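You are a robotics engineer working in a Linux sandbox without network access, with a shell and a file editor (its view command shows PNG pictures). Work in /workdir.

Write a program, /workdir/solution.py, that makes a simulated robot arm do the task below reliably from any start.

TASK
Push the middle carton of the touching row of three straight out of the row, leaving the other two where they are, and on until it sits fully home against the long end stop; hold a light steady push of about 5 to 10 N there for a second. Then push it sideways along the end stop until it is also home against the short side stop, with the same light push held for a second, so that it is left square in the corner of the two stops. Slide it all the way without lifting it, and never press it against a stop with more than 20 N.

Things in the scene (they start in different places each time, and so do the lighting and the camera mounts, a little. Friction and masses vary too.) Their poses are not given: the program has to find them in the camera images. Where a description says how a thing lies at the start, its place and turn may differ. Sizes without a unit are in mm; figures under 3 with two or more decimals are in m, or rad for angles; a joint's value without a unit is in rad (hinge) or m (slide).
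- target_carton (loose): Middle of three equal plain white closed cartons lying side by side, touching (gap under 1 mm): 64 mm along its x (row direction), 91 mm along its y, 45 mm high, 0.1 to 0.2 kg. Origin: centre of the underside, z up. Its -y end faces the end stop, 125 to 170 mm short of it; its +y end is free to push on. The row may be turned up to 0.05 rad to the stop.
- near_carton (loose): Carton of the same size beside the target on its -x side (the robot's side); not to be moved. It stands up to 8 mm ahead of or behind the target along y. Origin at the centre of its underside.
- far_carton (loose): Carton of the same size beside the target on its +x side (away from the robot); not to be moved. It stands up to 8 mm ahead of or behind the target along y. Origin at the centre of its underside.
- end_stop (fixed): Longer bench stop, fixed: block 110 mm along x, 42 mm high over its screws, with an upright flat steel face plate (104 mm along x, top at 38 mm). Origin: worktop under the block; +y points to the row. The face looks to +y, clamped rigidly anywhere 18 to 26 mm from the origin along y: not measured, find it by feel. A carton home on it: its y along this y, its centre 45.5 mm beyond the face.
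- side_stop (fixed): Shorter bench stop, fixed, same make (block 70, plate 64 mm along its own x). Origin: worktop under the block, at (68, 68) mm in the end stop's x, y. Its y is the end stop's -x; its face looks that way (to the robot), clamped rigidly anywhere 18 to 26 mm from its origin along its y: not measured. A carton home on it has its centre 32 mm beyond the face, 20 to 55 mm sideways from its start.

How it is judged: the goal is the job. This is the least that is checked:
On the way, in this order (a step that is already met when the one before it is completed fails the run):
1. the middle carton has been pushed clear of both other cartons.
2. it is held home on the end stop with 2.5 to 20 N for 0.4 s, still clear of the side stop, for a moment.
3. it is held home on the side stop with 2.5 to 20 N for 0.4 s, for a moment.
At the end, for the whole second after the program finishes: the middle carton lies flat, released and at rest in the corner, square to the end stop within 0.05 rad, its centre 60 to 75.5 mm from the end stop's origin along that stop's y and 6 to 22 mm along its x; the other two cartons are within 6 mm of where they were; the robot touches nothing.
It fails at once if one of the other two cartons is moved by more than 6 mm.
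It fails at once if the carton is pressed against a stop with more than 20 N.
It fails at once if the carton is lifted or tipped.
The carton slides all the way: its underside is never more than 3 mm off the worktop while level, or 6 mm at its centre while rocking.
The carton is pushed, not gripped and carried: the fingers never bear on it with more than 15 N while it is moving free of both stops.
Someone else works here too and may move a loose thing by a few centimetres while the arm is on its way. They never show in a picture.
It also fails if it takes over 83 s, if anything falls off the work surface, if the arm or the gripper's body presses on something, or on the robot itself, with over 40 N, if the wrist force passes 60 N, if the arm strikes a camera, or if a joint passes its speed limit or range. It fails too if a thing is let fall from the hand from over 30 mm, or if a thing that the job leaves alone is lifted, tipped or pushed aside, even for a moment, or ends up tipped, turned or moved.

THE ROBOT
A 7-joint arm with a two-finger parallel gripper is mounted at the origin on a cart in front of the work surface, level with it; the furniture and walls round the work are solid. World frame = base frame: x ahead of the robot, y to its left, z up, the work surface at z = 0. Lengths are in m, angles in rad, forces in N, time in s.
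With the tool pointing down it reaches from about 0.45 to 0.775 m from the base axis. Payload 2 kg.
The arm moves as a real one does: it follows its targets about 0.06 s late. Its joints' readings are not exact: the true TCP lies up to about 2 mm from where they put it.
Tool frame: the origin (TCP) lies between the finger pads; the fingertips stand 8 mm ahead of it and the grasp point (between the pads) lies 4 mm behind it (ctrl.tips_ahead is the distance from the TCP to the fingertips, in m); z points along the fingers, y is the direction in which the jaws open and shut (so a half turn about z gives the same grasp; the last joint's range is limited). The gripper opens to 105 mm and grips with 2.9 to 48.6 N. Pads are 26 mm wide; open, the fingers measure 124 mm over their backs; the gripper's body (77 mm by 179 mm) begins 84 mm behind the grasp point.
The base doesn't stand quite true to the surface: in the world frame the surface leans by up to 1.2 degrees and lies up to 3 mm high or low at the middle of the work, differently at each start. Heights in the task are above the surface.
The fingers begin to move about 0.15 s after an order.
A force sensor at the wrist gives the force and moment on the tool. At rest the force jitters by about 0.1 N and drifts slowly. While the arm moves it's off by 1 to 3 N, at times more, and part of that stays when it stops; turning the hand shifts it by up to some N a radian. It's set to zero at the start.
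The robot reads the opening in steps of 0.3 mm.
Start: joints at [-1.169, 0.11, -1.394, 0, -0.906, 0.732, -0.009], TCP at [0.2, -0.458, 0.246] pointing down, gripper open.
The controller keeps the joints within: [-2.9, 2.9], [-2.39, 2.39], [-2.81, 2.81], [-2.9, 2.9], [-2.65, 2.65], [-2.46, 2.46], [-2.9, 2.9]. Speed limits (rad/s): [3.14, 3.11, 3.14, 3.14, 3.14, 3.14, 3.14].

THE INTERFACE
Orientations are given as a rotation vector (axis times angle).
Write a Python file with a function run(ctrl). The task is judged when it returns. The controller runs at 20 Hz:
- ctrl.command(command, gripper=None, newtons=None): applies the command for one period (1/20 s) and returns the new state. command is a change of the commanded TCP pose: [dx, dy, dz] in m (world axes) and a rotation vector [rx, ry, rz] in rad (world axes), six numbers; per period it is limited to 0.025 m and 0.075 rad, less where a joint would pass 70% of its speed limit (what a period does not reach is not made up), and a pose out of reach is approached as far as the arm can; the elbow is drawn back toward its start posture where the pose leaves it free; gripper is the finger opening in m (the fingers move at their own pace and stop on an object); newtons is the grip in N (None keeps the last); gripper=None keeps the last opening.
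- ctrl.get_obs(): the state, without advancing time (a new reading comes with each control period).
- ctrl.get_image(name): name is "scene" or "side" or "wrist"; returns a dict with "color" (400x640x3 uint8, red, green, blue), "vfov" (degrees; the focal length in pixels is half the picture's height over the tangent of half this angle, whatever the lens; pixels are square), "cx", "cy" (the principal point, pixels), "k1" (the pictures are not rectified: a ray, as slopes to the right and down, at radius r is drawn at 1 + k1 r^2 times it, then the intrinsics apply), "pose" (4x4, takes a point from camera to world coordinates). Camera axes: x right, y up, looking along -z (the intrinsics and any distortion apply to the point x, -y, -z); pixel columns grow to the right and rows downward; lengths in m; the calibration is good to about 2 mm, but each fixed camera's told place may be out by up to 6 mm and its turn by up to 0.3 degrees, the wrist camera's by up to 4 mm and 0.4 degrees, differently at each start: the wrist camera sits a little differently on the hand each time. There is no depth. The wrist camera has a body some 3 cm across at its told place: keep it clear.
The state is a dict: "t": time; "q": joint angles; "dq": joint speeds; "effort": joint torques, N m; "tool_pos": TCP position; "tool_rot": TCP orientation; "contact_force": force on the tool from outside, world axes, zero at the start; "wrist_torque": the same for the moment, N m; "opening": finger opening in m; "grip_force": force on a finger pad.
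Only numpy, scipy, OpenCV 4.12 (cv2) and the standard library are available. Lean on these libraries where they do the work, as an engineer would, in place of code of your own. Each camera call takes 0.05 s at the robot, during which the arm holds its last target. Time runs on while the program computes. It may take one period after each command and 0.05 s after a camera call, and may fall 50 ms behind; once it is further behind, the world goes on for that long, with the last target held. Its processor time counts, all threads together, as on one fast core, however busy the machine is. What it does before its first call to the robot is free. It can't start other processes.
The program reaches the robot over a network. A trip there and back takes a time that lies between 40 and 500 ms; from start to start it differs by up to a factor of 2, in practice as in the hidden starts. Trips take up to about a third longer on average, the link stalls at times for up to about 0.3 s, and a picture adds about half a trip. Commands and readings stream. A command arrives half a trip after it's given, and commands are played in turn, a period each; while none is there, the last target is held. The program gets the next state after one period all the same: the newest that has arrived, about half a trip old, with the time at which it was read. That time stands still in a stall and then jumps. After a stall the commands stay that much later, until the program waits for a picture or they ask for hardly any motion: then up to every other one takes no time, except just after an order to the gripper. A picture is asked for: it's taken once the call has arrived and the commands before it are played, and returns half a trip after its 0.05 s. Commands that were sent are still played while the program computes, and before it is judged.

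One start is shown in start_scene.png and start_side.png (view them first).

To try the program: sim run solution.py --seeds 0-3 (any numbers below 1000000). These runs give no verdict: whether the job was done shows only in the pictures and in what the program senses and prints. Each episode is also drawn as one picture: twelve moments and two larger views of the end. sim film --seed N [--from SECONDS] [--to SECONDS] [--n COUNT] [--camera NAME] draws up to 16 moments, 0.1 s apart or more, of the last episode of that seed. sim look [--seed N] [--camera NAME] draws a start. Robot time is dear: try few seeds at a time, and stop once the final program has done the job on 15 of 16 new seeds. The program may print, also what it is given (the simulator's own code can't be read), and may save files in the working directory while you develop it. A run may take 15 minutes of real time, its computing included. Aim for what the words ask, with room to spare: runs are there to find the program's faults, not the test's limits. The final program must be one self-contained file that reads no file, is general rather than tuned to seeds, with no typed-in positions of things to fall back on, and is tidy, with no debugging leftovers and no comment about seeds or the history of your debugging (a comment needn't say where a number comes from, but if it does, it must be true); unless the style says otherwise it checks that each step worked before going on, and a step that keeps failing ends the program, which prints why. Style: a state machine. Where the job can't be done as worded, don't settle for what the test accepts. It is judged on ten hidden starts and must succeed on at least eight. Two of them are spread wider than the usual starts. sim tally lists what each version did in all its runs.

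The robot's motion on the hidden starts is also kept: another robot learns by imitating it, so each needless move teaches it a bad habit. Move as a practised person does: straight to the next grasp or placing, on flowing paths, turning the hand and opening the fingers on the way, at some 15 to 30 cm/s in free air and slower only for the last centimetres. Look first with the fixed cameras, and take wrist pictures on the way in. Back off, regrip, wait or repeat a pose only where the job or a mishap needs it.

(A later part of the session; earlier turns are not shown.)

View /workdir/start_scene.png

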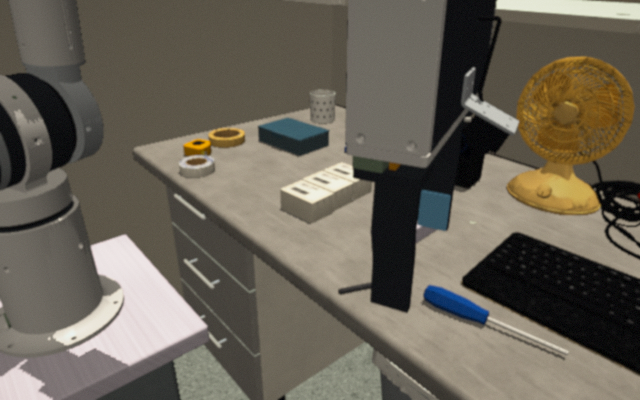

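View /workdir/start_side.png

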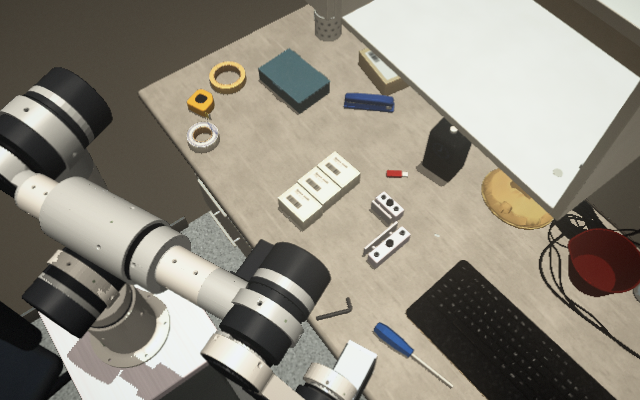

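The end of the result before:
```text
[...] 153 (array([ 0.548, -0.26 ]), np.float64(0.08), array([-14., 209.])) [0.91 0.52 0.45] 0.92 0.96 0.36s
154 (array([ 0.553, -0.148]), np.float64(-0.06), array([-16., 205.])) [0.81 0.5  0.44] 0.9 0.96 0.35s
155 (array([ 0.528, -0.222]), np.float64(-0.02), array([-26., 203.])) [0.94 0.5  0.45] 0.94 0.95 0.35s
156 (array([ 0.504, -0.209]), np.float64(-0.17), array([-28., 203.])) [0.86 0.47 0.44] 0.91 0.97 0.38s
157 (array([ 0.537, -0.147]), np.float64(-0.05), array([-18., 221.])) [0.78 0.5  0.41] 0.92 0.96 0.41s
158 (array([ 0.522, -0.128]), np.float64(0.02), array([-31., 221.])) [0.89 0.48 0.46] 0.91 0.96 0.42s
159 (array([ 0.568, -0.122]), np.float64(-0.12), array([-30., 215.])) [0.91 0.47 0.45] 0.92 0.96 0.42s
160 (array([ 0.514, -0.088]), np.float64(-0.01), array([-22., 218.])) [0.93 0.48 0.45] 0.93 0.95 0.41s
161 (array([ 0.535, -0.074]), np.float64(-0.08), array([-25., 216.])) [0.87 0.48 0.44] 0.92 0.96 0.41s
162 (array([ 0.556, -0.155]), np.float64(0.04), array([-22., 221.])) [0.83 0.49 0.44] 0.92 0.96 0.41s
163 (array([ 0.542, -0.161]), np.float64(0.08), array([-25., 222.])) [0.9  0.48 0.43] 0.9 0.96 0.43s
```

```bash
cd /workdir; awk 'length>120{print FILENAME": "FNR}' solution.py; sim run solution.py --seeds 110,117,119,141
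```

```text
seed 110: ran (22.92 s, 0.62 s of it while the program computed)
  peaks (forces smoothed over 0.04 s; joint_speed as a share of its limit): {'wrist_N': 8.66, 'joint_speed': 0.52}
  printed:
      4.0 s  row found 11 mm from where it was expected
     11.7 s  held 6.3 N on the end stop, centre at 69.5 mm
     20.4 s  held 6.5 N on the side stop, centre at 11.5 mm
     21.5 s  done: centre at (10.7, 70.3) mm, +0.001 rad from square
seed 117: ran (27.25 s, 0.66 s of it while the program computed)
  peaks (forces smoothed over 0.04 s; joint_speed as a share of its limit): {'wrist_N': 10.06, 'joint_speed': 0.52}
  printed:
      4.8 s  row found 2 mm from where it was expected
     12.6 s  held 8.5 N on the end stop, centre at 69.6 mm
     24.6 s  held 6.6 N on the side stop, centre at 17.7 mm
     25.8 s  done: centre at (17.0, 70.9) mm, -0.002 rad from square
seed 119: ran (29.62 s, 0.61 s of it while the program computed)
  peaks (forces smoothed over 0.04 s; joint_speed as a share of its limit): {'wrist_N': 10.04, 'joint_speed': 0.48}
  printed:
      5.3 s  row found 4 mm from where it was expected
     14.2 s  held 6.1 N on the end stop, centre at 66.9 mm
     27.1 s  held 7.2 N on the side stop, centre at 18.3 mm
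     28.3 s  done: centre at (17.2, 68.0) mm, -0.001 rad from square
seed 141: ran (24.38 s, 0.65 s of it while the program computed)
  peaks (forces smoothed over 0.04 s; joint_speed as a share of its limit): {'wrist_N': 9.3, 'joint_speed': 0.49}
  printed:
      5.2 s  row found 6 mm from where it was expected
     14.0 s  held 8.3 N on the end stop, centre at 65.9 mm
     21.8 s  held 6.3 N on the side stop, centre at 11.2 mm
     22.9 s  done: centre at (10.5, 66.9) mm, +0.003 rad from square
seed 110 drawn, picture: /workdir/pics/film_24_110.png
seed 117 drawn, picture: /workdir/pics/film_24_117.png
seed 119 drawn, picture: /workdir/pics/film_24_119.png
seed 141 drawn, picture: /workdir/pics/film_24_141.png
4 run
```

View /workdir/pics/film_24_141.png

```bash
cd /workdir; sim run solution.py --seeds 5000-5005 | grep -v drawn; sim film --seed 141 --from 13.5 --to 23.5 --n 16 --camera scene
```

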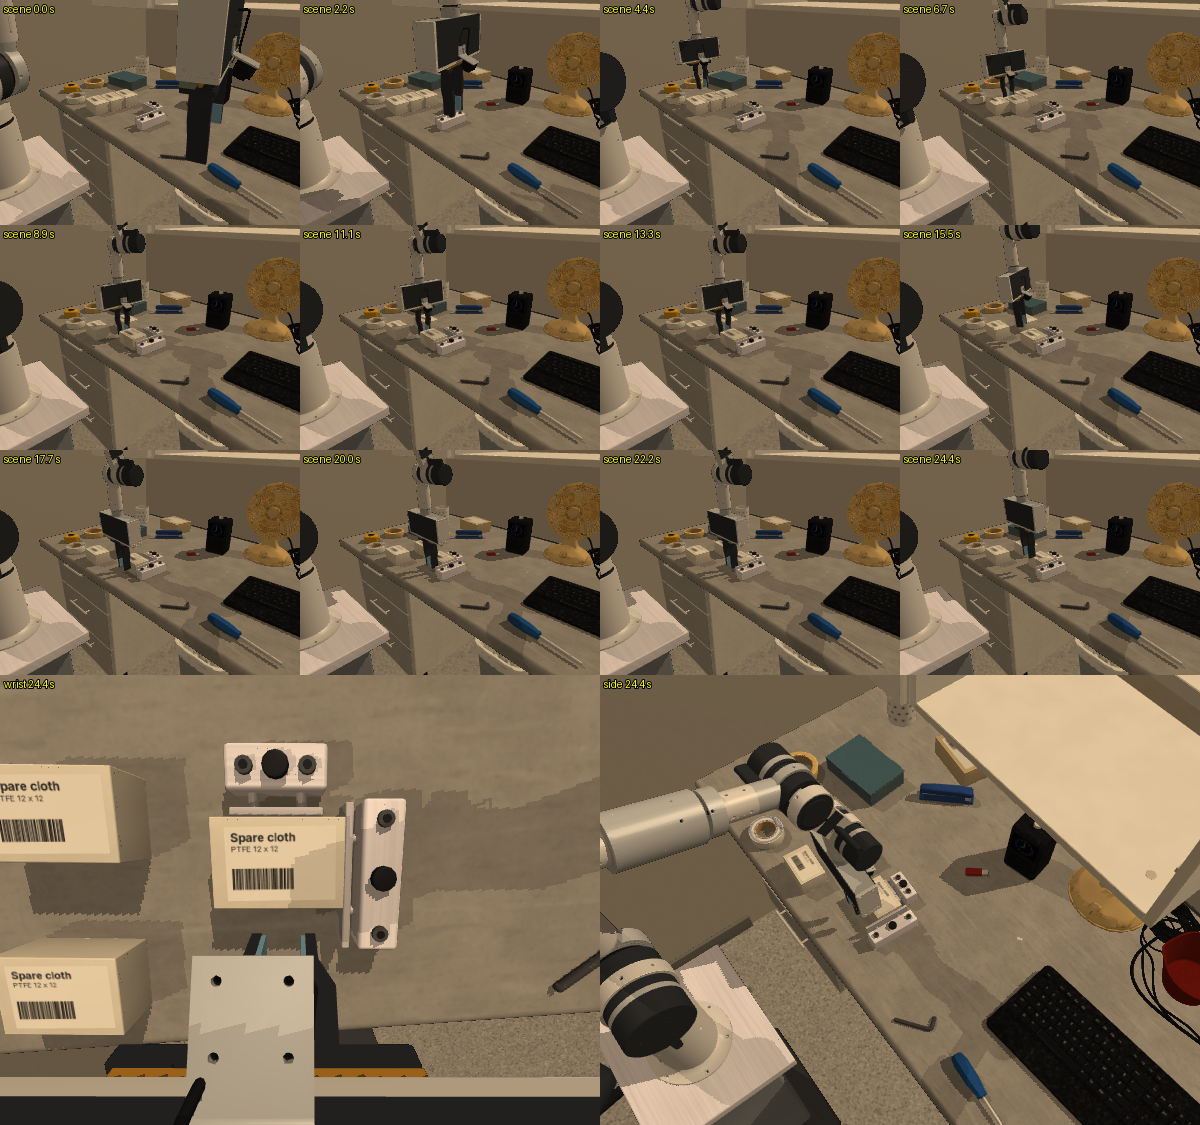

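```text
seed 5000: ran (23.77 s, 0.62 s of it while the program computed)
  peaks (forces smoothed over 0.04 s; joint_speed as a share of its limit): {'wrist_N': 8.55, 'joint_speed': 0.52}
  printed:
      4.2 s  row found 10 mm from where it was expected
     12.6 s  held 6.8 N on the end stop, centre at 67.0 mm
     21.2 s  held 6.5 N on the side stop, centre at 13.5 mm
     22.3 s  done: centre at (12.7, 68.0) mm, +0.004 rad from square
seed 5001: ran (26.93 s, 0.62 s of it while the program computed)
  peaks (forces smoothed over 0.04 s; joint_speed as a share of its limit): {'wrist_N': 9.41, 'joint_speed': 0.51}
  printed:
      5.1 s  row found 9 mm from where it was expected
     13.9 s  held 5.7 N on the end stop, centre at 65.6 mm
     24.3 s  held 6.7 N on the side stop, centre at 16.5 mm
     25.5 s  done: centre at (15.8, 66.6) mm, +0.001 rad from square
seed 5002: ran (23.74 s, 0.58 s of it while the program computed)
  peaks (forces smoothed over 0.04 s; joint_speed as a share of its limit): {'wrist_N': 9.26, 'joint_speed': 0.52}
  printed:
      4.3 s  row found 8 mm from where it was expected
     13.1 s  held 8.9 N on the end stop, centre at 64.7 mm
     21.2 s  held 6.1 N on the side stop, centre at 12.7 mm
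     22.4 s  done: centre at (12.1, 65.4) mm, -0.000 rad from square
seed 5003: ran (24.75 s, 0.5 s of it while the program computed)
  peaks (forces smoothed over 0.04 s; joint_speed as a share of its limit): {'wrist_N': 8.89, 'joint_speed': 0.5}
  printed:
      4.8 s  row found 8 mm from where it was expected
     11.5 s  held 7.2 N on the end stop, centre at 71.0 mm
     22.1 s  held 6.6 N on the side stop, centre at 16.6 mm
     23.4 s  done: centre at (16.2, 70.8) mm, -0.004 rad from square
seed 5004: ran (24.32 s, 0.67 s of it while the program computed)
  peaks (forces smoothed over 0.04 s; joint_speed as a share of its limit): {'wrist_N': 8.65, 'joint_speed': 0.51}
  printed:
      4.7 s  row found 11 mm from where it was expected
     11.5 s  held 6.6 N on the end stop, centre at 70.4 mm
     21.6 s  held 6.4 N on the side stop, centre at 15.6 mm
     22.9 s  done: centre at (14.7, 71.7) mm, +0.001 rad from square
seed 5005: ran (26.65 s, 0.65 s of it while the program computed)
  peaks (forces smoothed over 0.04 s; joint_speed as a share of its limit): {'wrist_N': 9.25, 'joint_speed': 0.5}
  printed:
      5.1 s  row found 8 mm from where it was expected
     13.8 s  held 8.3 N on the end stop, centre at 71.4 mm
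     24.1 s  held 6.2 N on the side stop, centre at 12.6 mm
     25.2 s  done: centre at (12.6, 71.4) mm, +0.003 rad from square
6 run
picture: /workdir/pics/part_1_141.png
```

```bash
cd /workdir; sim run solution.py --seeds 5006-5011 | grep -v drawn; sim tally | tail -30; python3 -c "
import cv2,numpy as np,glob
F=sorted(glob.glob('pics/film_*_50??.png'))+glob.glob('pics/film_24_*.png'); print(len(F))
A=[cv2.resize(cv2.imread(f)[675:,:600],(400,300),interpolation=cv2.INTER_AREA) for f in F]
cv2.imwrite('m1.png',np.vstack([np.hstack(A[i:i+4]) for i in range(0,16,4)]))"
```

View /workdir/m1.png

```text
seed 5006: ran (32.21 s, 0.62 s of it while the program computed)
  peaks (forces smoothed over 0.04 s; joint_speed as a share of its limit): {'wrist_N': 8.03, 'joint_speed': 0.5}
  printed:
      4.9 s  row found 12 mm from where it was expected
     17.2 s  held 6.8 N on the end stop, centre at 65.1 mm
     29.4 s  held 6.3 N on the side stop, centre at 15.6 mm
     30.8 s  done: centre at (14.4, 66.5) mm, +0.000 rad from square
seed 5007: ran (23.69 s, 0.68 s of it while the program computed)
  peaks (forces smoothed over 0.04 s; joint_speed as a share of its limit): {'wrist_N': 10.67, 'joint_speed': 0.51}
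  printed:
      4.5 s  row found 8 mm from where it was expected
     13.0 s  held 6.3 N on the end stop, centre at 70.4 mm
     21.0 s  held 6.5 N on the side stop, centre at 10.5 mm
     22.2 s  done: centre at (10.4, 70.4) mm, -0.001 rad from square
seed 5008: ran (28.87 s, 0.68 s of it while the program computed)
  peaks (forces smoothed over 0.04 s; joint_speed as a share of its limit): {'wrist_N': 9.5, 'joint_speed': 0.51}
  printed:
      5.0 s  row found 11 mm from where it was expected
     16.1 s  held 7.6 N on the end stop, centre at 63.6 mm
     26.2 s  held 6.7 N on the side stop, centre at 15.2 mm
     27.5 s  done: centre at (14.2, 64.5) mm, +0.002 rad from square
seed 5009: ran (22.36 s, 0.68 s of it while the program computed)
  peaks (forces smoothed over 0.04 s; joint_speed as a share of its limit): {'wrist_N': 9.93, 'joint_speed': 0.52}
  printed:
      4.3 s  row found 3 mm from where it was expected
     11.3 s  held 8.8 N on the end stop, centre at 71.8 mm
     19.8 s  held 7.2 N on the side stop, centre at 11.8 mm
     20.9 s  done: centre at (11.2, 71.6) mm, -0.002 rad from square
seed 5010: ran (22.02 s, 0.57 s of it while the program computed)
  peaks (forces smoothed over 0.04 s; joint_speed as a share of its limit): {'wrist_N': 9.72, 'joint_speed': 0.5}
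  printed:
      4.5 s  row found 12 mm from where it was expected
     11.6 s  held 8.9 N on the end stop, centre at 70.9 mm
     19.6 s  held 6.4 N on the side stop, centre at 12.7 mm
     20.6 s  done: centre at (12.3, 71.2) mm, -0.003 rad from square
seed 5011: ran (25.26 s, 0.68 s of it while the program computed)
  peaks (forces smoothed over 0.04 s; joint_speed as a share of its limit): {'wrist_N': 10.1, 'joint_speed': 0.5}
  printed:
      4.7 s  row found 9 mm from where it was expected
     13.2 s  held 9.1 N on the end stop, centre at 69.2 mm
     22.6 s  held 6.8 N on the side stop, centre at 15.9 mm
     23.8 s  done: centre at (15.4, 68.0) mm, +0.001 rad from square
6 run
version 1, p0.py: 1 runs, on seeds 0; peak wrist force 0 N, highest fall 0 mm, largest shift of a thing to be left alone 0 mm
version 2, p1.py: 1 runs, on seeds 0; peak wrist force 1 N, highest fall 0 mm, largest shift of a thing to be left alone 0 mm
version 3, p2.py: 1 runs, on seeds 0; peak wrist force 13 N, highest fall 3 mm, largest shift of a thing to be left alone 0 mm
version 4, dev.py: 4 runs, on seeds 0-3; peak wrist force 24 N, highest fall 0 mm, largest shift of a thing to be left alone 1 mm
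version 5, dev.py: 6 runs, on seeds 3-8; peak wrist force 11 N, highest fall 0 mm, largest shift of a thing to be left alone 0 mm
version 6, devA.py: 1 runs, on seeds 20; peak wrist force 10 N, highest fall 0 mm, largest shift of a thing to be left alone 0 mm
version 7, devB.py: 1 runs, on seeds 21; peak wrist force 10 N, highest fall 0 mm, largest shift of a thing to be left alone 0 mm
version 8, dev.py: 5 runs, on seeds 30-34; peak wrist force 10 N, highest fall 0 mm, largest shift of a thing to be left alone 0 mm
version 9, solution.py as it stands: 16 runs, on seeds 110,117,119,141,5000-5011; peak wrist force 11 N, highest fall 0 mm, largest shift of a thing to be left alone 0 mm
16
```

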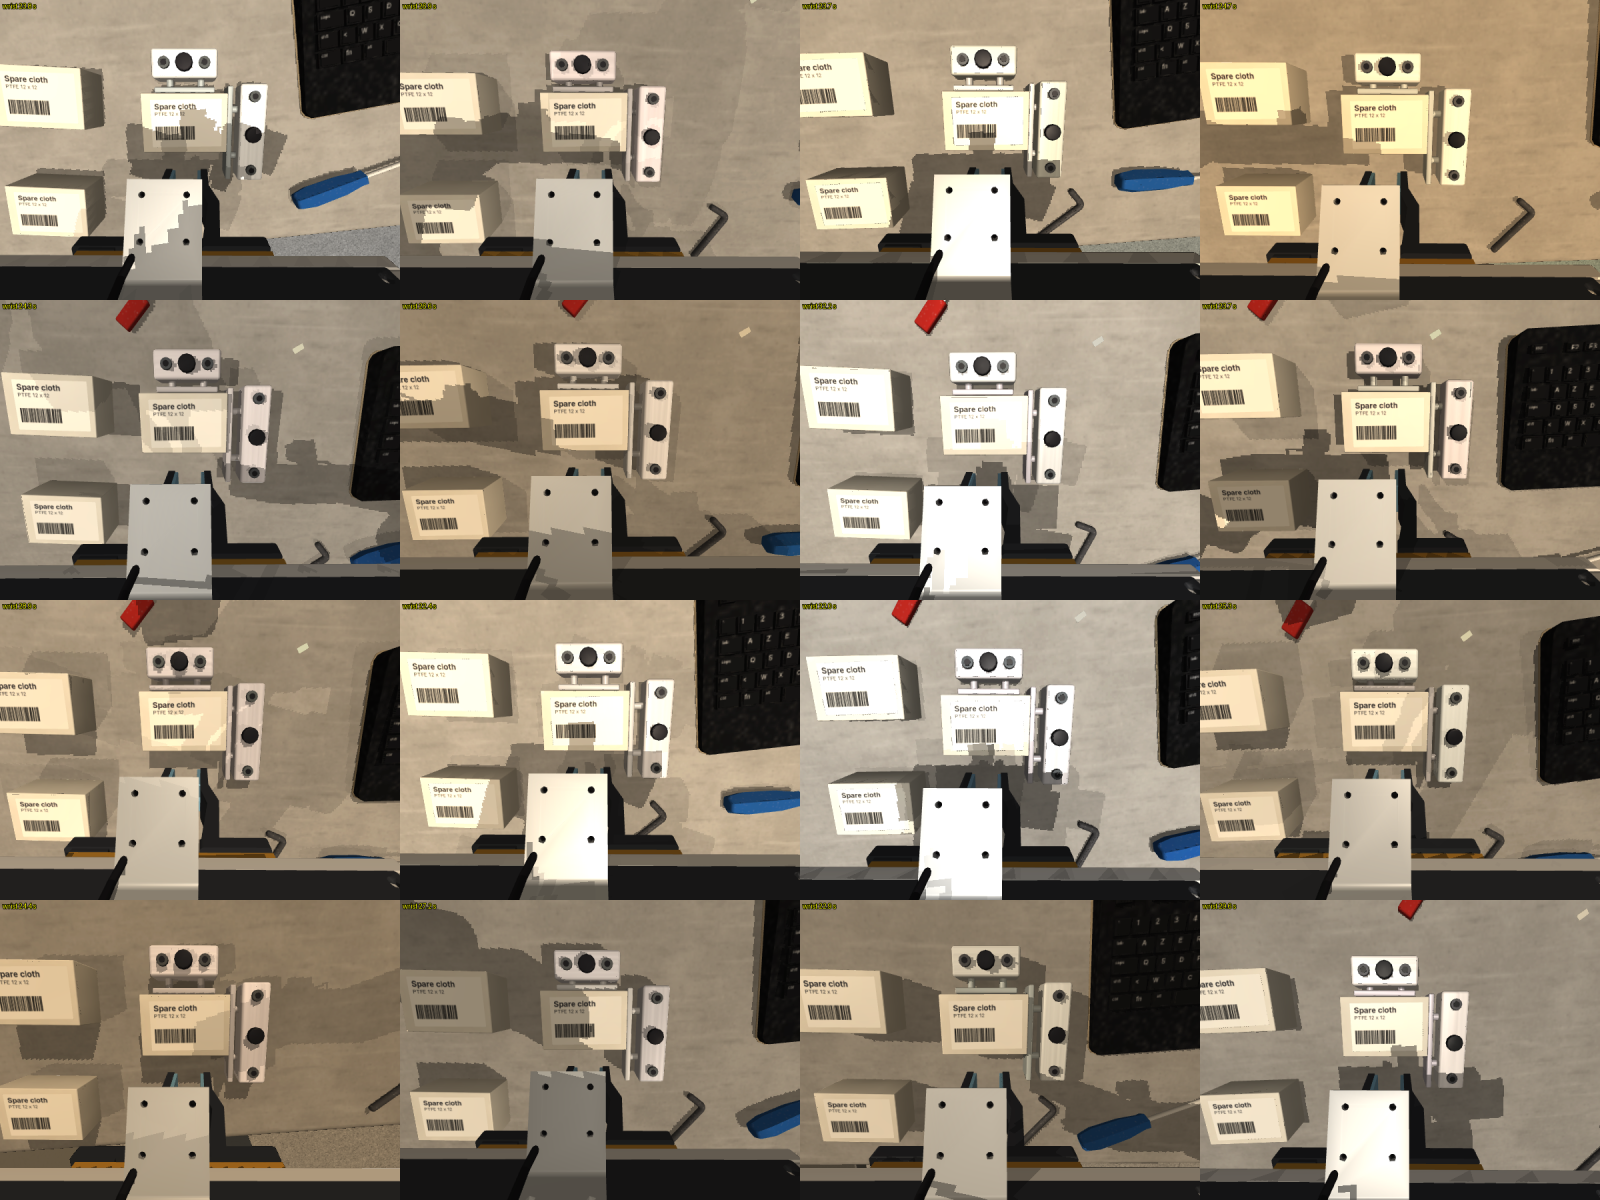

